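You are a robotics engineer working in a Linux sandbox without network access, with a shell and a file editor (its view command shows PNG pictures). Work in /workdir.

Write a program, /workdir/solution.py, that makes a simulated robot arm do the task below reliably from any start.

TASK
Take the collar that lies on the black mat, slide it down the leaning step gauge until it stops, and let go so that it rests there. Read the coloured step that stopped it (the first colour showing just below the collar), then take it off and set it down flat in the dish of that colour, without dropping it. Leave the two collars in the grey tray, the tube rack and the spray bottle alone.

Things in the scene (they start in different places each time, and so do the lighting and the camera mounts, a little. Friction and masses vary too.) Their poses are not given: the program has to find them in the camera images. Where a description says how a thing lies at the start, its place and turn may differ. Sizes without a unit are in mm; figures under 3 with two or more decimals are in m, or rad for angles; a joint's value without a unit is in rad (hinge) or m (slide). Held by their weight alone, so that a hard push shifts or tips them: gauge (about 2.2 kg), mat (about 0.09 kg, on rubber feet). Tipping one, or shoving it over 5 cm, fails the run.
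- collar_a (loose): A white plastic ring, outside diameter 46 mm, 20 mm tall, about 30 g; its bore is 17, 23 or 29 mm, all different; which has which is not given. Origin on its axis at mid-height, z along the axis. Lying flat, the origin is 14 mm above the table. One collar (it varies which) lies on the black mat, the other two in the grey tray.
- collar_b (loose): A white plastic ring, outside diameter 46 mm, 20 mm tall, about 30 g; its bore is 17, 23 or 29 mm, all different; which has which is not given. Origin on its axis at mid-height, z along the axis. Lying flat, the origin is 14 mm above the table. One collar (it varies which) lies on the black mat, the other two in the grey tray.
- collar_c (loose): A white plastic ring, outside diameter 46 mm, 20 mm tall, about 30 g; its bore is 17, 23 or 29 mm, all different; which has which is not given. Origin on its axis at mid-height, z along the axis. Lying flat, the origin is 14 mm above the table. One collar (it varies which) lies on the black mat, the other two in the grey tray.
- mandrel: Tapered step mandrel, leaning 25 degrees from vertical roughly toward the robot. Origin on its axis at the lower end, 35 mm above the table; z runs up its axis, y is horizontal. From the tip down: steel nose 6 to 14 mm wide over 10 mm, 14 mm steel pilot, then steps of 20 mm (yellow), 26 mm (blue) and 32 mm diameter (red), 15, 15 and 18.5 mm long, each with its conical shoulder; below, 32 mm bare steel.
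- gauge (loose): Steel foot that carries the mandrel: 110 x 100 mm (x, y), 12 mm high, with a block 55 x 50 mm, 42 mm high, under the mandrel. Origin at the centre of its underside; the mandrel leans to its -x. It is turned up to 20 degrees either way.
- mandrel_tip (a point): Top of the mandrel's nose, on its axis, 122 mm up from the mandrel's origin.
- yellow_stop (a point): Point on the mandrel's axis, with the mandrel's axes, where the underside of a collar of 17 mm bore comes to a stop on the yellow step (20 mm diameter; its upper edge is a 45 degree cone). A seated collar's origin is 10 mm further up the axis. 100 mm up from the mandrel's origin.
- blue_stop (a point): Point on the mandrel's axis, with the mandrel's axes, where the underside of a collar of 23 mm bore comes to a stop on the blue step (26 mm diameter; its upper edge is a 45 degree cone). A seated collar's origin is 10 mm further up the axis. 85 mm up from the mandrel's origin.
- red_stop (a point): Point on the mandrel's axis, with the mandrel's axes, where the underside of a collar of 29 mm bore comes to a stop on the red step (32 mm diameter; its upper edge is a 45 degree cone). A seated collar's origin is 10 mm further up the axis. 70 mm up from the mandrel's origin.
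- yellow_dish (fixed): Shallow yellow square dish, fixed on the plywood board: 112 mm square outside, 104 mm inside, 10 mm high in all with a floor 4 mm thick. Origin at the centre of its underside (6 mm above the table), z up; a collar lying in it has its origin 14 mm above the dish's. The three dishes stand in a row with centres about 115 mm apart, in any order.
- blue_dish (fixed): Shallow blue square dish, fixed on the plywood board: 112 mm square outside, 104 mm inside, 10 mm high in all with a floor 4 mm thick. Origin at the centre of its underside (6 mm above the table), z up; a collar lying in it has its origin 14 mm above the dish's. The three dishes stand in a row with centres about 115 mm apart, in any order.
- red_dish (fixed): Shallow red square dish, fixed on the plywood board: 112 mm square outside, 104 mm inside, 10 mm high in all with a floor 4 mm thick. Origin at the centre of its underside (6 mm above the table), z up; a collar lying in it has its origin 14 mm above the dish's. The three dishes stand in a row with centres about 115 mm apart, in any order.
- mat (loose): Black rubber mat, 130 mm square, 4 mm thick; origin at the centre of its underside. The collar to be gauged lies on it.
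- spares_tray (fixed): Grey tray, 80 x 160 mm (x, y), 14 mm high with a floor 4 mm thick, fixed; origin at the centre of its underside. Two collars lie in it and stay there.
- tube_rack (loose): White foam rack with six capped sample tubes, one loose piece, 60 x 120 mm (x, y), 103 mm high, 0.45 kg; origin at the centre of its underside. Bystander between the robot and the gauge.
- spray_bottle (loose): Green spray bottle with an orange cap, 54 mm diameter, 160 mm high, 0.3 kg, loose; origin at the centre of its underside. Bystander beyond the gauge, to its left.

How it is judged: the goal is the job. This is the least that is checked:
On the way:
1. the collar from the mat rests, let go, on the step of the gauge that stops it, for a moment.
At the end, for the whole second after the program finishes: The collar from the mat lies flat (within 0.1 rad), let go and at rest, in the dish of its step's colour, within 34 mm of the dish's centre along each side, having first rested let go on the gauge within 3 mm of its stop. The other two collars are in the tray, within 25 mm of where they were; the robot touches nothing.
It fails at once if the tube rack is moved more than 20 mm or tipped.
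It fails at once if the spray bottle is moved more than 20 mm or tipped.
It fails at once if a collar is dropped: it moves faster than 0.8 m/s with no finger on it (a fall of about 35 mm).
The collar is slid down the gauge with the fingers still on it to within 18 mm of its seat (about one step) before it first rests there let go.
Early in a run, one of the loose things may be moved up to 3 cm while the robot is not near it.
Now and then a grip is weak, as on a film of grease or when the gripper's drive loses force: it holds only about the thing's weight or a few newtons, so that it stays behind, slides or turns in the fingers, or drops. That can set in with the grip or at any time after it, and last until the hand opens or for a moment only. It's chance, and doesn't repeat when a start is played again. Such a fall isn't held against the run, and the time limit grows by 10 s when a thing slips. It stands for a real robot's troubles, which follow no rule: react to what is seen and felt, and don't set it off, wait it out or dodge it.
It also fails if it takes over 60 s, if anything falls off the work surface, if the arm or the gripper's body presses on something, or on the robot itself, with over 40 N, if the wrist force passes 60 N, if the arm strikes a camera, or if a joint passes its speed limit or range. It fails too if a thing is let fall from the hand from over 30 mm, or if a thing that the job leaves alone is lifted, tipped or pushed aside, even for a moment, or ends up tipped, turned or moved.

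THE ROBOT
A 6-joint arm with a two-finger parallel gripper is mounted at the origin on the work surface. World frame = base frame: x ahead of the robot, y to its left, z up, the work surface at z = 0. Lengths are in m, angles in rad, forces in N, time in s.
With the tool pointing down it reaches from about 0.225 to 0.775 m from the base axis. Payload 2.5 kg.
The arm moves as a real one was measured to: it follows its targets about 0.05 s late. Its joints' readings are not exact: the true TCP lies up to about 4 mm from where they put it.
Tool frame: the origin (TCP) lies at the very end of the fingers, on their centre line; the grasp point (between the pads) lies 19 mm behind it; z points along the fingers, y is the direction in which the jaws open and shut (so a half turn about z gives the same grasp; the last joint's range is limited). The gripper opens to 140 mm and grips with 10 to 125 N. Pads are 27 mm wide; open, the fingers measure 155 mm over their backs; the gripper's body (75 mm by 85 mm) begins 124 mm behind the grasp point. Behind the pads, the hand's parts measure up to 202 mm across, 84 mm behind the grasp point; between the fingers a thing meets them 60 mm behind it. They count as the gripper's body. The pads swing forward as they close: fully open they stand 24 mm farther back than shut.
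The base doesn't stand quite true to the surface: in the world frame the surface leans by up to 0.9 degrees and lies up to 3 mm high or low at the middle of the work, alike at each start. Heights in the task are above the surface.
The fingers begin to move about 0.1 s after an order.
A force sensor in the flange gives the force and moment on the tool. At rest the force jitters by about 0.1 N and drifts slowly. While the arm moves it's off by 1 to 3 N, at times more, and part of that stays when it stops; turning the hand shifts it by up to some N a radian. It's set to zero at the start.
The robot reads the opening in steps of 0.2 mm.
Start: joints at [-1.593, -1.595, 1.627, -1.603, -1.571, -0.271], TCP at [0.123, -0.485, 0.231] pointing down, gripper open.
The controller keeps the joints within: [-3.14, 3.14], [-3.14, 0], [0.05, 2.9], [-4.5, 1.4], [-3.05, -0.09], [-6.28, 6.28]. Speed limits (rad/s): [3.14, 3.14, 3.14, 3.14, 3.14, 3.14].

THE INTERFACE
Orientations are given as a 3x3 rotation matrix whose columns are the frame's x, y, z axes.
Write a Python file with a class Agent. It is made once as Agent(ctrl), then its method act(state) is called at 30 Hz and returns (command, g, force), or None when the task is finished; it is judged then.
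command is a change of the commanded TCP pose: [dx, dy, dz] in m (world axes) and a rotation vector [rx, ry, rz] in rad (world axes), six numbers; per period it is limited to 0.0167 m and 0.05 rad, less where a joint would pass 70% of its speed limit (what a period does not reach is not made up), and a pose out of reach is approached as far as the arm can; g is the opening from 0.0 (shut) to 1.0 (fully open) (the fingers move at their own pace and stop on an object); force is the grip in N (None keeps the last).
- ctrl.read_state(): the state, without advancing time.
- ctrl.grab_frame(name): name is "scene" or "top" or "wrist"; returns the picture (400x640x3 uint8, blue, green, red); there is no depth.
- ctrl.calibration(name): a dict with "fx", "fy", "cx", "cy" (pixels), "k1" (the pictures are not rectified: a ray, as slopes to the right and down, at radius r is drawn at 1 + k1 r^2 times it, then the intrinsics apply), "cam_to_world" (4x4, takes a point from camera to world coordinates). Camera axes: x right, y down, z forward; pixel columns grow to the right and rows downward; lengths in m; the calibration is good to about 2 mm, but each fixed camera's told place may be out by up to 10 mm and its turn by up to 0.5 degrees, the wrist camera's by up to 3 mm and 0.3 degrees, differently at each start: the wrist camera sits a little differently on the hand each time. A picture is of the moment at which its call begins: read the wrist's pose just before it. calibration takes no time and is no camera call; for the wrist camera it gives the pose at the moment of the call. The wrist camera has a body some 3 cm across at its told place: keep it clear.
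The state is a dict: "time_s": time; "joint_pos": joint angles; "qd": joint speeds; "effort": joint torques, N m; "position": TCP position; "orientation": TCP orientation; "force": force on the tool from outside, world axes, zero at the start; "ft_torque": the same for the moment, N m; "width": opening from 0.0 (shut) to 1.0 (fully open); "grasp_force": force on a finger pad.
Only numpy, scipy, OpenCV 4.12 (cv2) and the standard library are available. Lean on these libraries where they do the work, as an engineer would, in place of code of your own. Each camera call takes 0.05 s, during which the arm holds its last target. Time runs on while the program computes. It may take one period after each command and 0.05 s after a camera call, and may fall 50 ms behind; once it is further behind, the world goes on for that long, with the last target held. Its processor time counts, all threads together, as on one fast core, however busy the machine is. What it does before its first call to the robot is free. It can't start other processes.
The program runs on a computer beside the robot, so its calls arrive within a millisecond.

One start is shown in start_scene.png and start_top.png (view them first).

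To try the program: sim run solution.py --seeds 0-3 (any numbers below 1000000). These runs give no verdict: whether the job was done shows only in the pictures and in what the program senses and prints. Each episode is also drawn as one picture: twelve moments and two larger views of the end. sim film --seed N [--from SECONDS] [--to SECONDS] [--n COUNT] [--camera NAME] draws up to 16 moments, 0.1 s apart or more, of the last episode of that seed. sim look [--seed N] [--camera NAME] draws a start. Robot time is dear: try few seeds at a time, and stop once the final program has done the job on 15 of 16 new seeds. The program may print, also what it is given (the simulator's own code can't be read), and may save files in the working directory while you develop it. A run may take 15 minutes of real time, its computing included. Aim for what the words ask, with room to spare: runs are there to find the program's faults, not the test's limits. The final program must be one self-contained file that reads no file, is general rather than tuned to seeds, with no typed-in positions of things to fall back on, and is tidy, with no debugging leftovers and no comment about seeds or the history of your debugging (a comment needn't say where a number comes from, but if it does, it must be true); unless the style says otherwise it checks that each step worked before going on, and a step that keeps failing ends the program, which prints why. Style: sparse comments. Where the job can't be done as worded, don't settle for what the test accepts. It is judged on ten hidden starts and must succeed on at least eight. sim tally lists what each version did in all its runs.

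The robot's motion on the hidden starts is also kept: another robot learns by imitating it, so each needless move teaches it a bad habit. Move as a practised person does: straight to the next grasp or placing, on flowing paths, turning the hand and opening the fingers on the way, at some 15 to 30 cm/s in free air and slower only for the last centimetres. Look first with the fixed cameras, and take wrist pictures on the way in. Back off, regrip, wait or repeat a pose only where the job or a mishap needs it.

View /workdir/start_scene.png

View /workdir/start_top.png

```bash
cd /workdir; ls -la; sim --help; nproc; python3 -V
```

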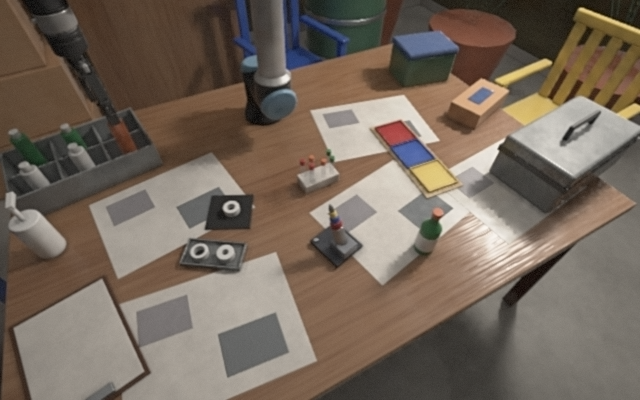

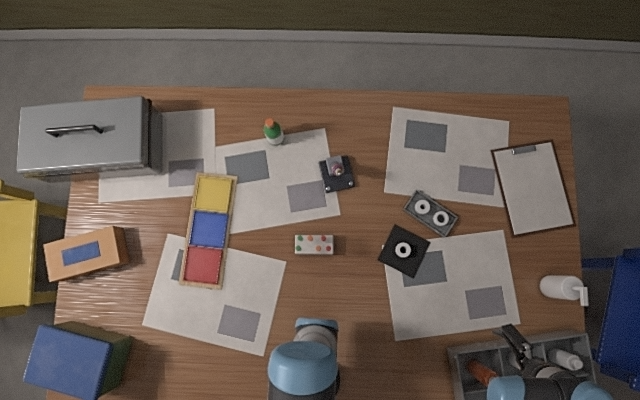

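```text
total 724
drwxr-xr-x  3 agent agent   4096 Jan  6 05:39 .
drwxr-xr-x 23 root  root    4096 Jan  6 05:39 ..
drwxr-xr-x  2 agent agent   4096 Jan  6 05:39 pics
-rw-r--r--  1 agent agent 356404 Jan  1  1970 start_scene.png
-rw-r--r--  1 agent agent 368611 Jan  1  1970 start_top.png
usage: sim [-h] {run,look,film,tally} ...

positional arguments:
  {run,look,film,tally}

options:
  -h, --help            show this help message and exit
4
Python 3.13.15
```

```bash
cd /workdir; ls pics; for c in run look film tally; do sim $c --help; done
cat > probe.py <<'E'
import numpy as np, cv2, pickle
np.set_printoptions(precision=4,suppress=True)
class Agent:
    def __init__(s,c):
        s.c=c
    def act(s,st):
        print(st)
        d={}
        for n in ['scene','top','wrist']:
            d[n]=(s.c.calibration(n),s.c.grab_frame(n)); print(n,d[n][0])
        import os,time
        os.makedirs('d',exist_ok=True)
        k=len(os.listdir('d'))
        pickle.dump((st,d),open(f'd/s{k}.pkl','wb'))
        return None
E
sim run probe.py --seeds 0-0; ls . d pics
```

```text
usage: sim run [-h] [--seeds SEEDS] [--film] program

positional arguments:
  program

options:
  -h, --help     show this help message and exit
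  --seeds SEEDS
  --film
usage: sim look [-h] [--seed SEED] [--camera CAMERA]

options:
  -h, --help       show this help message and exit
  --seed SEED
  --camera CAMERA
usage: sim film [-h] [--seed SEED] [--from START] [--to STOP] [--n N]
                [--camera CAMERA]

options:
  -h, --help       show this help message and exit
  --seed SEED
  --from START
  --to STOP
  --n N
  --camera CAMERA
usage: sim tally [-h] [program]

positional arguments:
  program

options:
  -h, --help  show this help message and exit
seed 0: ran (1.45 s)
  peaks (forces smoothed over 0.04 s; joint_speed as a share of its limit): {'wrist_N': 0.02, 'joint_speed': 0.0}
  printed:
    {'time_s': 0.0, 'joint_pos': array([-1.5933, -1.5945,  1.6272, -1.6035, -1.5708, -0.2713]), 'qd': array([ 0.0016, -0.0013, -0.0035, -0.0015, -0.0032, -0.0002]), 'effort': array([  0.1163, -22.1739, -23.7138,  -2.6674,   0.0173,   0.0091]), 'position': array([ 0.1231, -0.4846,  0.2312]), 'orientation': array([[ 0.2462, -0.9692, -0.    ],
           [-0.9692, -0.2462, -0.    ],
           [ 0.    ,  0.    , -1.    ]]), 'force': array([0., 0., 0.]), 'ft_torque': array([-0.0001, -0.0007,  0.0005]), 'grasp_force': 0.0, 'width': 0.999692857142857}
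    scene {'fx': 353.7249828850916, 'fy': 353.7249828850916, 'cx': 321.05570730020037, 'cy': 193.50623550203252, 'k1': -0.012467762945383447, 'cam_to_world': array([[ 0.5167,  0.644 , -0.5641,  1.0915],
           [ 0.8561, -0.3827,  0.3472, -0.384 ],
           [ 0.0077, -0.6624, -0.7491,  0.8393],
           [ 0.    ,  0.    ,  0.    ,  1.    ]])}
    top {'fx': 410.9472638448806, 'fy': 410.9472638448806, 'cx': 325.6372801026637, 'cy': 196.7513136334406, 'k1': -0.05004847572468252, 'cam_to_world': array([[ 0.0081, -0.9879,  0.1551,  0.3597],
           [-0.9999, -0.0069,  0.0081, -0.0501],
           [-0.0069, -0.1552, -0.9879,  1.3167],
           [ 0.    ,  0.    ,  0.    ,  1.    ]])}
    wrist {'fx': 344.3852506301792, 'fy': 344.3852506301792, 'cx': 319.1498929463348, 'cy': 199.44973600311212, 'k1': -0.019209123645431394, 'cam_to_world': array([[-0.9689, -0.2416, -0.053 ,  0.1289],
           [-0.2473,  0.9473,  0.2038, -0.5561],
           [ 0.001 ,  0.2106, -0.9776,  0.455 ],
           [ 0.    ,  0.    ,  0.    ,  1.    ]])}
1 run
.:
d
pics
probe.py
start_scene.png
start_top.png

d:
s0.pkl

pics:
```

```bash
cd /workdir; sim run probe.py --seeds 1-11 | grep -E "^seed"; ls d pics; cat > mont.py <<'E'
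import pickle,cv2,numpy as np,glob
S=[pickle.load(open(f'd/s{k}.pkl','rb')) for k in range(len(glob.glob('d/s*.pkl')))]
for n in ['top','scene','wrist']:
    im=[s[1][n][1] for s in S]
    cv2.imwrite(f'm_{n}.png',np.vstack([np.hstack(im[i:i+3]) for i in range(0,12,3)]))
for s in S: print(s[0]['position'].round(3),[s[1][n][0]['cam_to_world'][:3,3].round(3) for n in ['top','scene','wrist']],[round(s[1][n][0]['fx']) for n in ['top','scene','wrist']])
E
python3 mont.py
```

View /workdir/m_top.png

View /workdir/m_scene.png

```text
seed 1: ran (1.45 s)
seed 2: ran (1.45 s)
seed 3: ran (1.45 s)
seed 4: ran (1.45 s)
seed 5: ran (1.45 s)
seed 6: ran (1.45 s)
seed 7: ran (1.45 s)
seed 8: ran (1.45 s)
seed 9: ran (1.45 s)
seed 10: ran (1.45 s)
seed 11: ran (1.45 s)
d:
s0.pkl
s1.pkl
s10.pkl
s11.pkl
s2.pkl
s3.pkl
s4.pkl
s5.pkl
s6.pkl
s7.pkl
s8.pkl
s9.pkl

pics:
[ 0.123 -0.485  0.231] [array([ 0.36 , -0.05 ,  1.317]), array([ 1.092, -0.384,  0.839]), array([ 0.129, -0.556,  0.455])] [411, 354, 344]
[ 0.123 -0.485  0.231] [array([ 0.384, -0.062,  1.333]), array([ 1.081, -0.354,  0.831]), array([ 0.129, -0.556,  0.455])] [411, 354, 344]
[ 0.123 -0.485  0.231] [array([ 0.372, -0.058,  1.317]), array([ 1.104, -0.364,  0.829]), array([ 0.129, -0.556,  0.455])] [411, 354, 344]
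[ 0.123 -0.485  0.231] [array([ 0.355, -0.058,  1.301]), array([ 1.063, -0.354,  0.83 ]), array([ 0.129, -0.556,  0.455])] [411, 354, 344]
[ 0.123 -0.485  0.231] [array([ 0.354, -0.028,  1.296]), array([ 1.077, -0.362,  0.836]), array([ 0.129, -0.556,  0.455])] [411, 354, 344]
[ 0.123 -0.485  0.231] [array([ 0.36 , -0.05 ,  1.326]), array([ 1.106, -0.36 ,  0.834]), array([ 0.129, -0.556,  0.455])] [411, 354, 344]
[ 0.123 -0.485  0.231] [array([ 0.35 , -0.044,  1.296]), array([ 1.095, -0.353,  0.844]), array([ 0.129, -0.556,  0.455])] [411, 354, 344]
[ 0.123 -0.485  0.231] [array([ 0.356, -0.038,  1.333]), array([ 1.093, -0.343,  0.831]), array([ 0.129, -0.556,  0.455])] [411, 354, 344]
[ 0.123 -0.485  0.231] [array([ 0.338, -0.051,  1.305]), array([ 1.065, -0.374,  0.812]), array([ 0.129, -0.556,  0.455])] [411, 354, 344]
[ 0.123 -0.485  0.231] [array([ 0.373, -0.053,  1.314]), array([ 1.06 , -0.362,  0.841]), array([ 0.129, -0.556,  0.455])] [411, 354, 344]
[ 0.123 -0.485  0.231] [array([ 0.365, -0.049,  1.331]), array([ 1.073, -0.368,  0.844]), array([ 0.129, -0.556,  0.455])] [411, 354, 344]
[ 0.123 -0.485  0.231] [array([ 0.353, -0.059,  1.317]), array([ 1.102, -0.367,  0.816]), array([ 0.129, -0.556,  0.455])] [411, 354, 344]
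```

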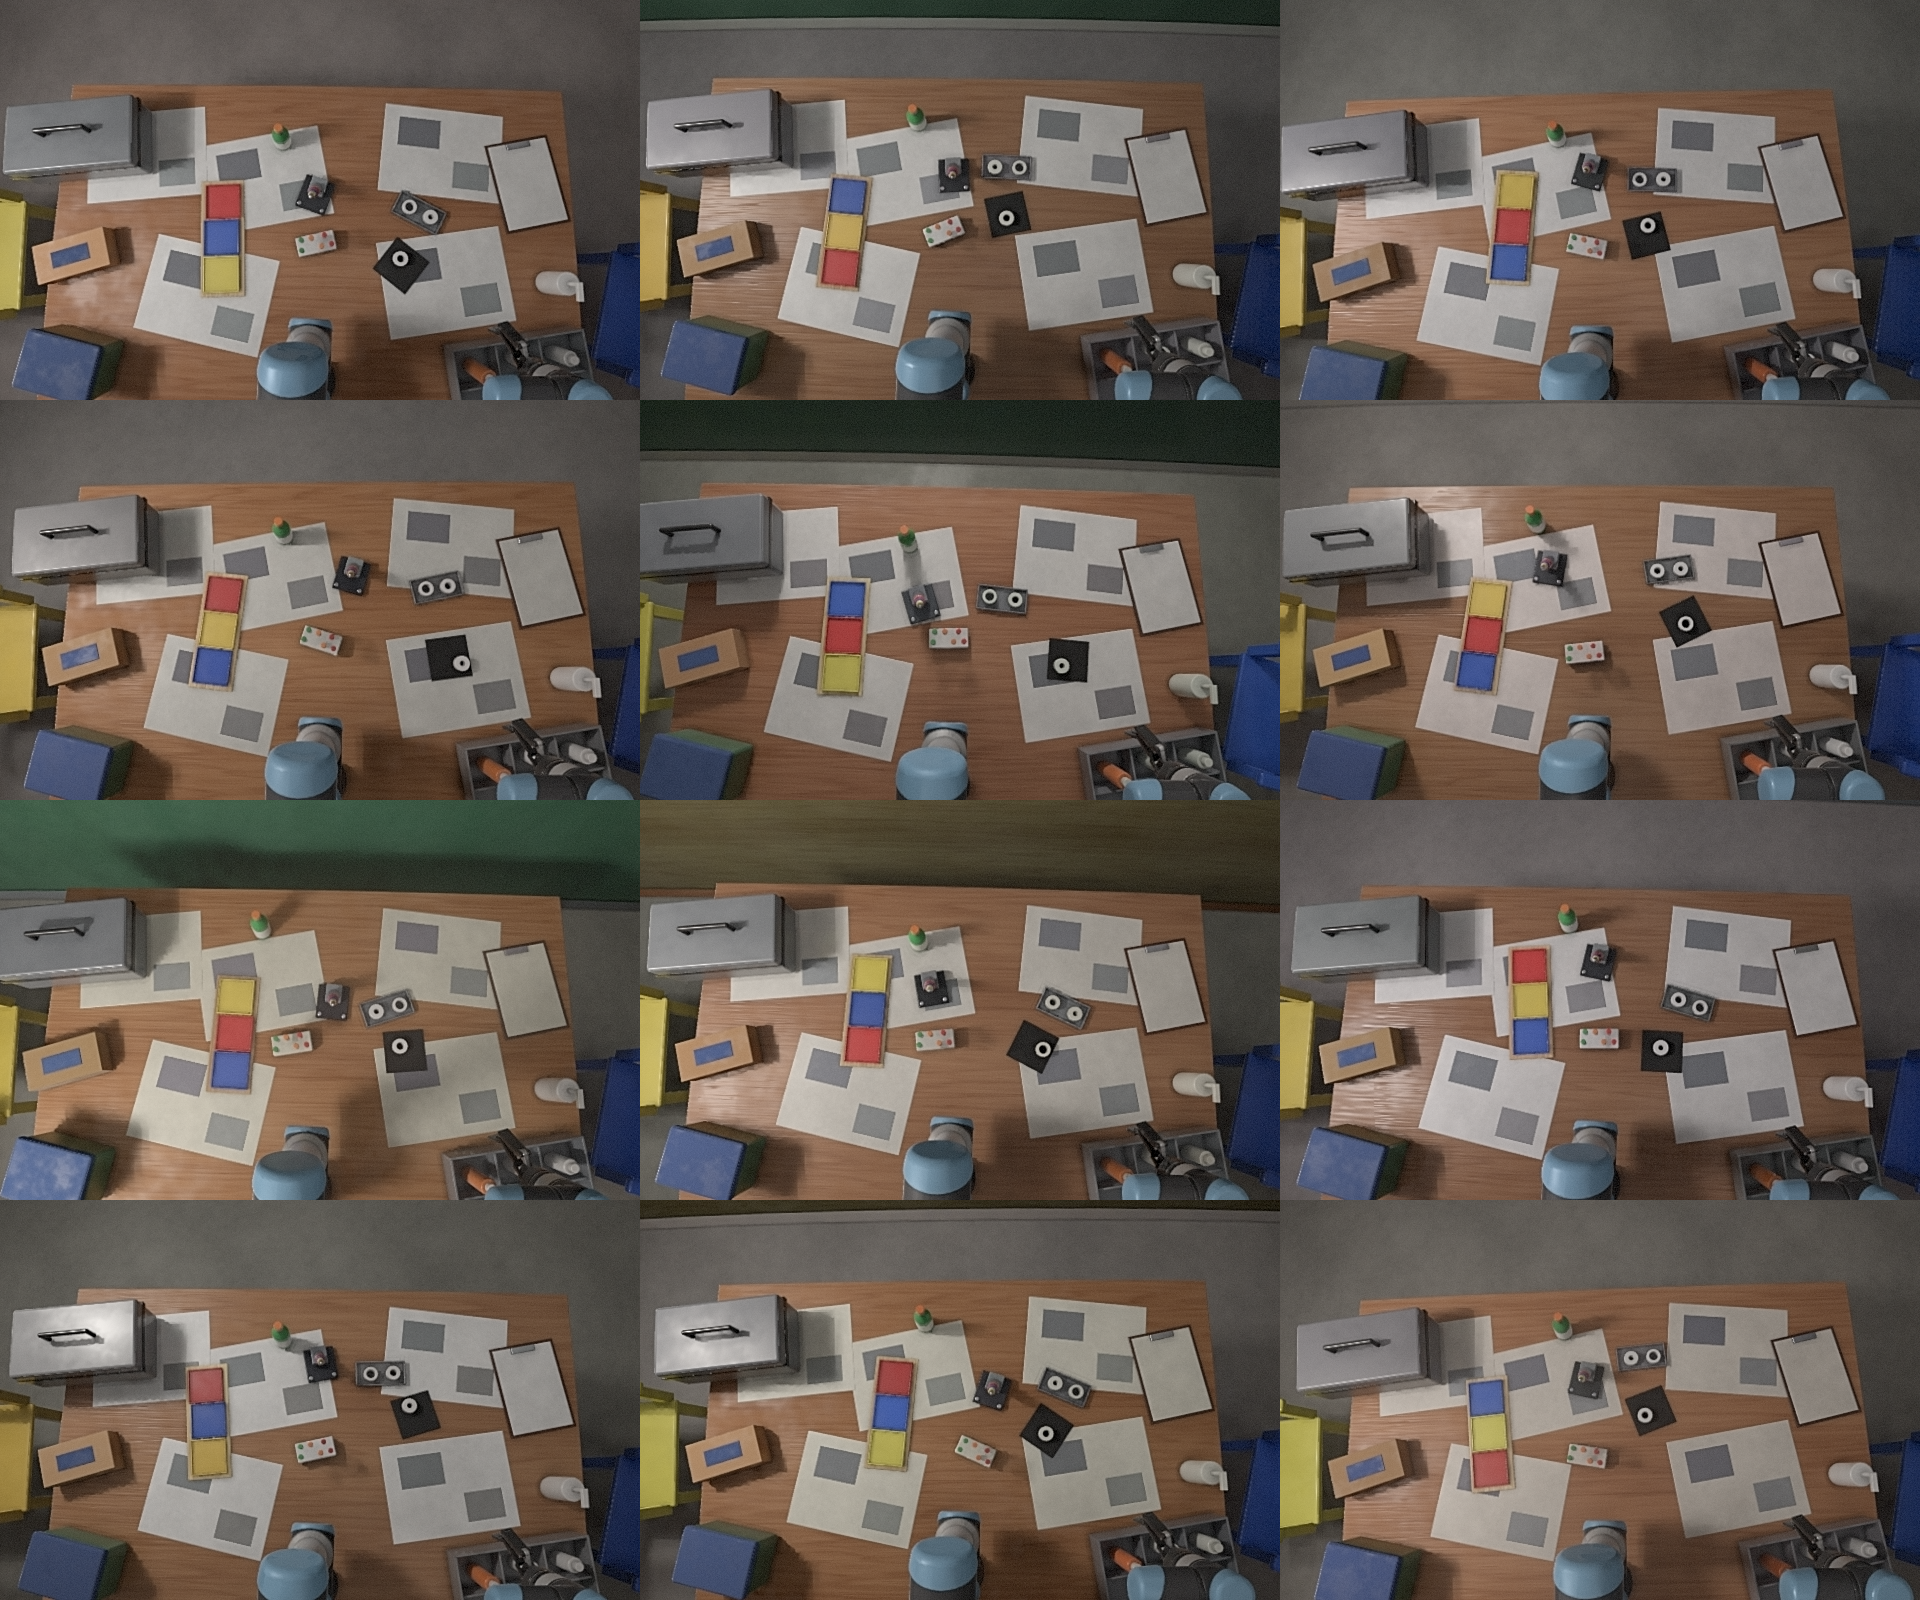

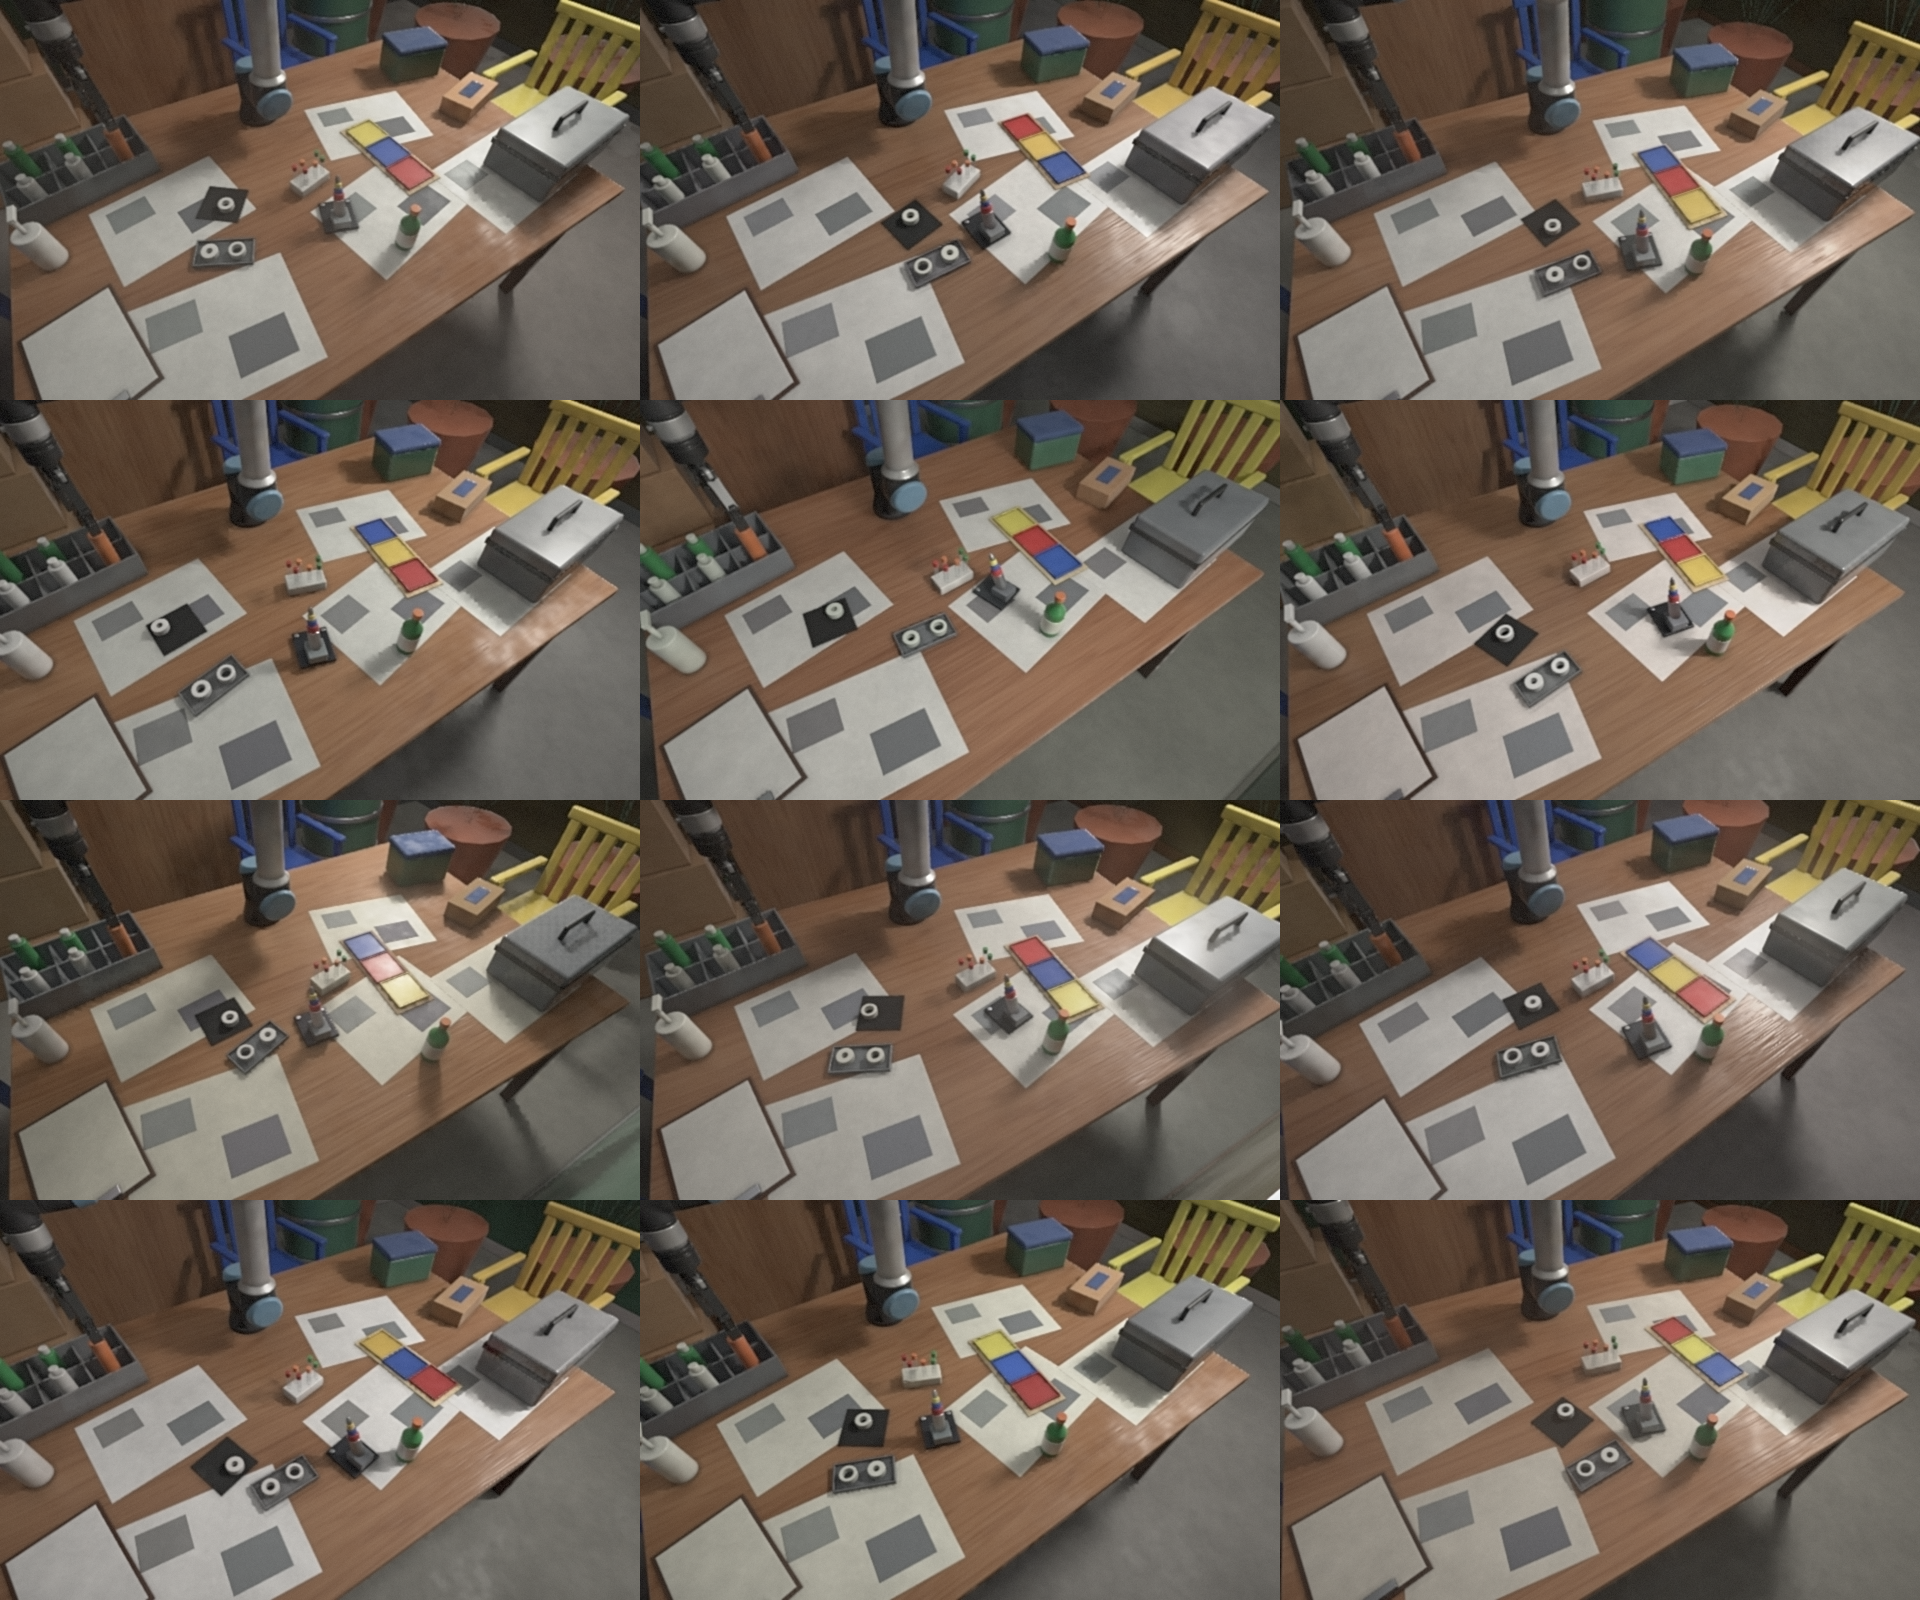

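```bash
cd /workdir; cat > z.py <<'E'
import pickle,cv2,numpy as np,glob
S=[pickle.load(open(f'd/s{k}.pkl','rb')) for k in range(12)]
def ortho(cal,im,z,x0=.2,x1=.85,y0=-.55,y1=.5,r=.001):
    X,Y=np.meshgrid(np.arange(x1,x0,-r),np.arange(y1,y0,-r),indexing='ij')
    T=np.linalg.inv(cal['cam_to_world']);P=np.stack([X,Y,X*0+z],-1)@T[:3,:3].T+T[:3,3]
    a=P[...,:2]/P[...,2:];a=a*(1+cal['k1']*(a**2).sum(-1,keepdims=True))
    return cv2.remap(im,(a[...,0]*cal['fx']+cal['cx']).astype('f4'),(a[...,1]*cal['fy']+cal['cy']).astype('f4'),cv2.INTER_CUBIC)
o=[ortho(*S[k][1]['top'],.012) for k in [0,4,6,11]]
cv2.imwrite('o.png',np.vstack([np.hstack(o[:2]),np.hstack(o[2:])]))
cv2.imwrite('w.png',cv2.resize(S[0][1]['wrist'][1],None,fx=2,fy=2))
st=S[0][0];T=np.eye(4);T[:3,:3]=st['orientation'];T[:3,3]=st['position']
print(np.linalg.inv(T)@S[0][1]['wrist'][0]['cam_to_world'])
E
python3 z.py
```

View /workdir/o.png

View /workdir/w.png

```text
[[ 1.13698530e-03 -9.77577387e-01 -2.10573409e-01  7.06656121e-02]
 [ 9.99998885e-01  9.07568269e-04  1.18612230e-03  1.19884130e-02]
 [-9.68416593e-04 -2.10574522e-01  9.77577328e-01 -2.23818871e-01]
 [ 0.00000000e+00  0.00000000e+00  0.00000000e+00  1.00000000e+00]]
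```

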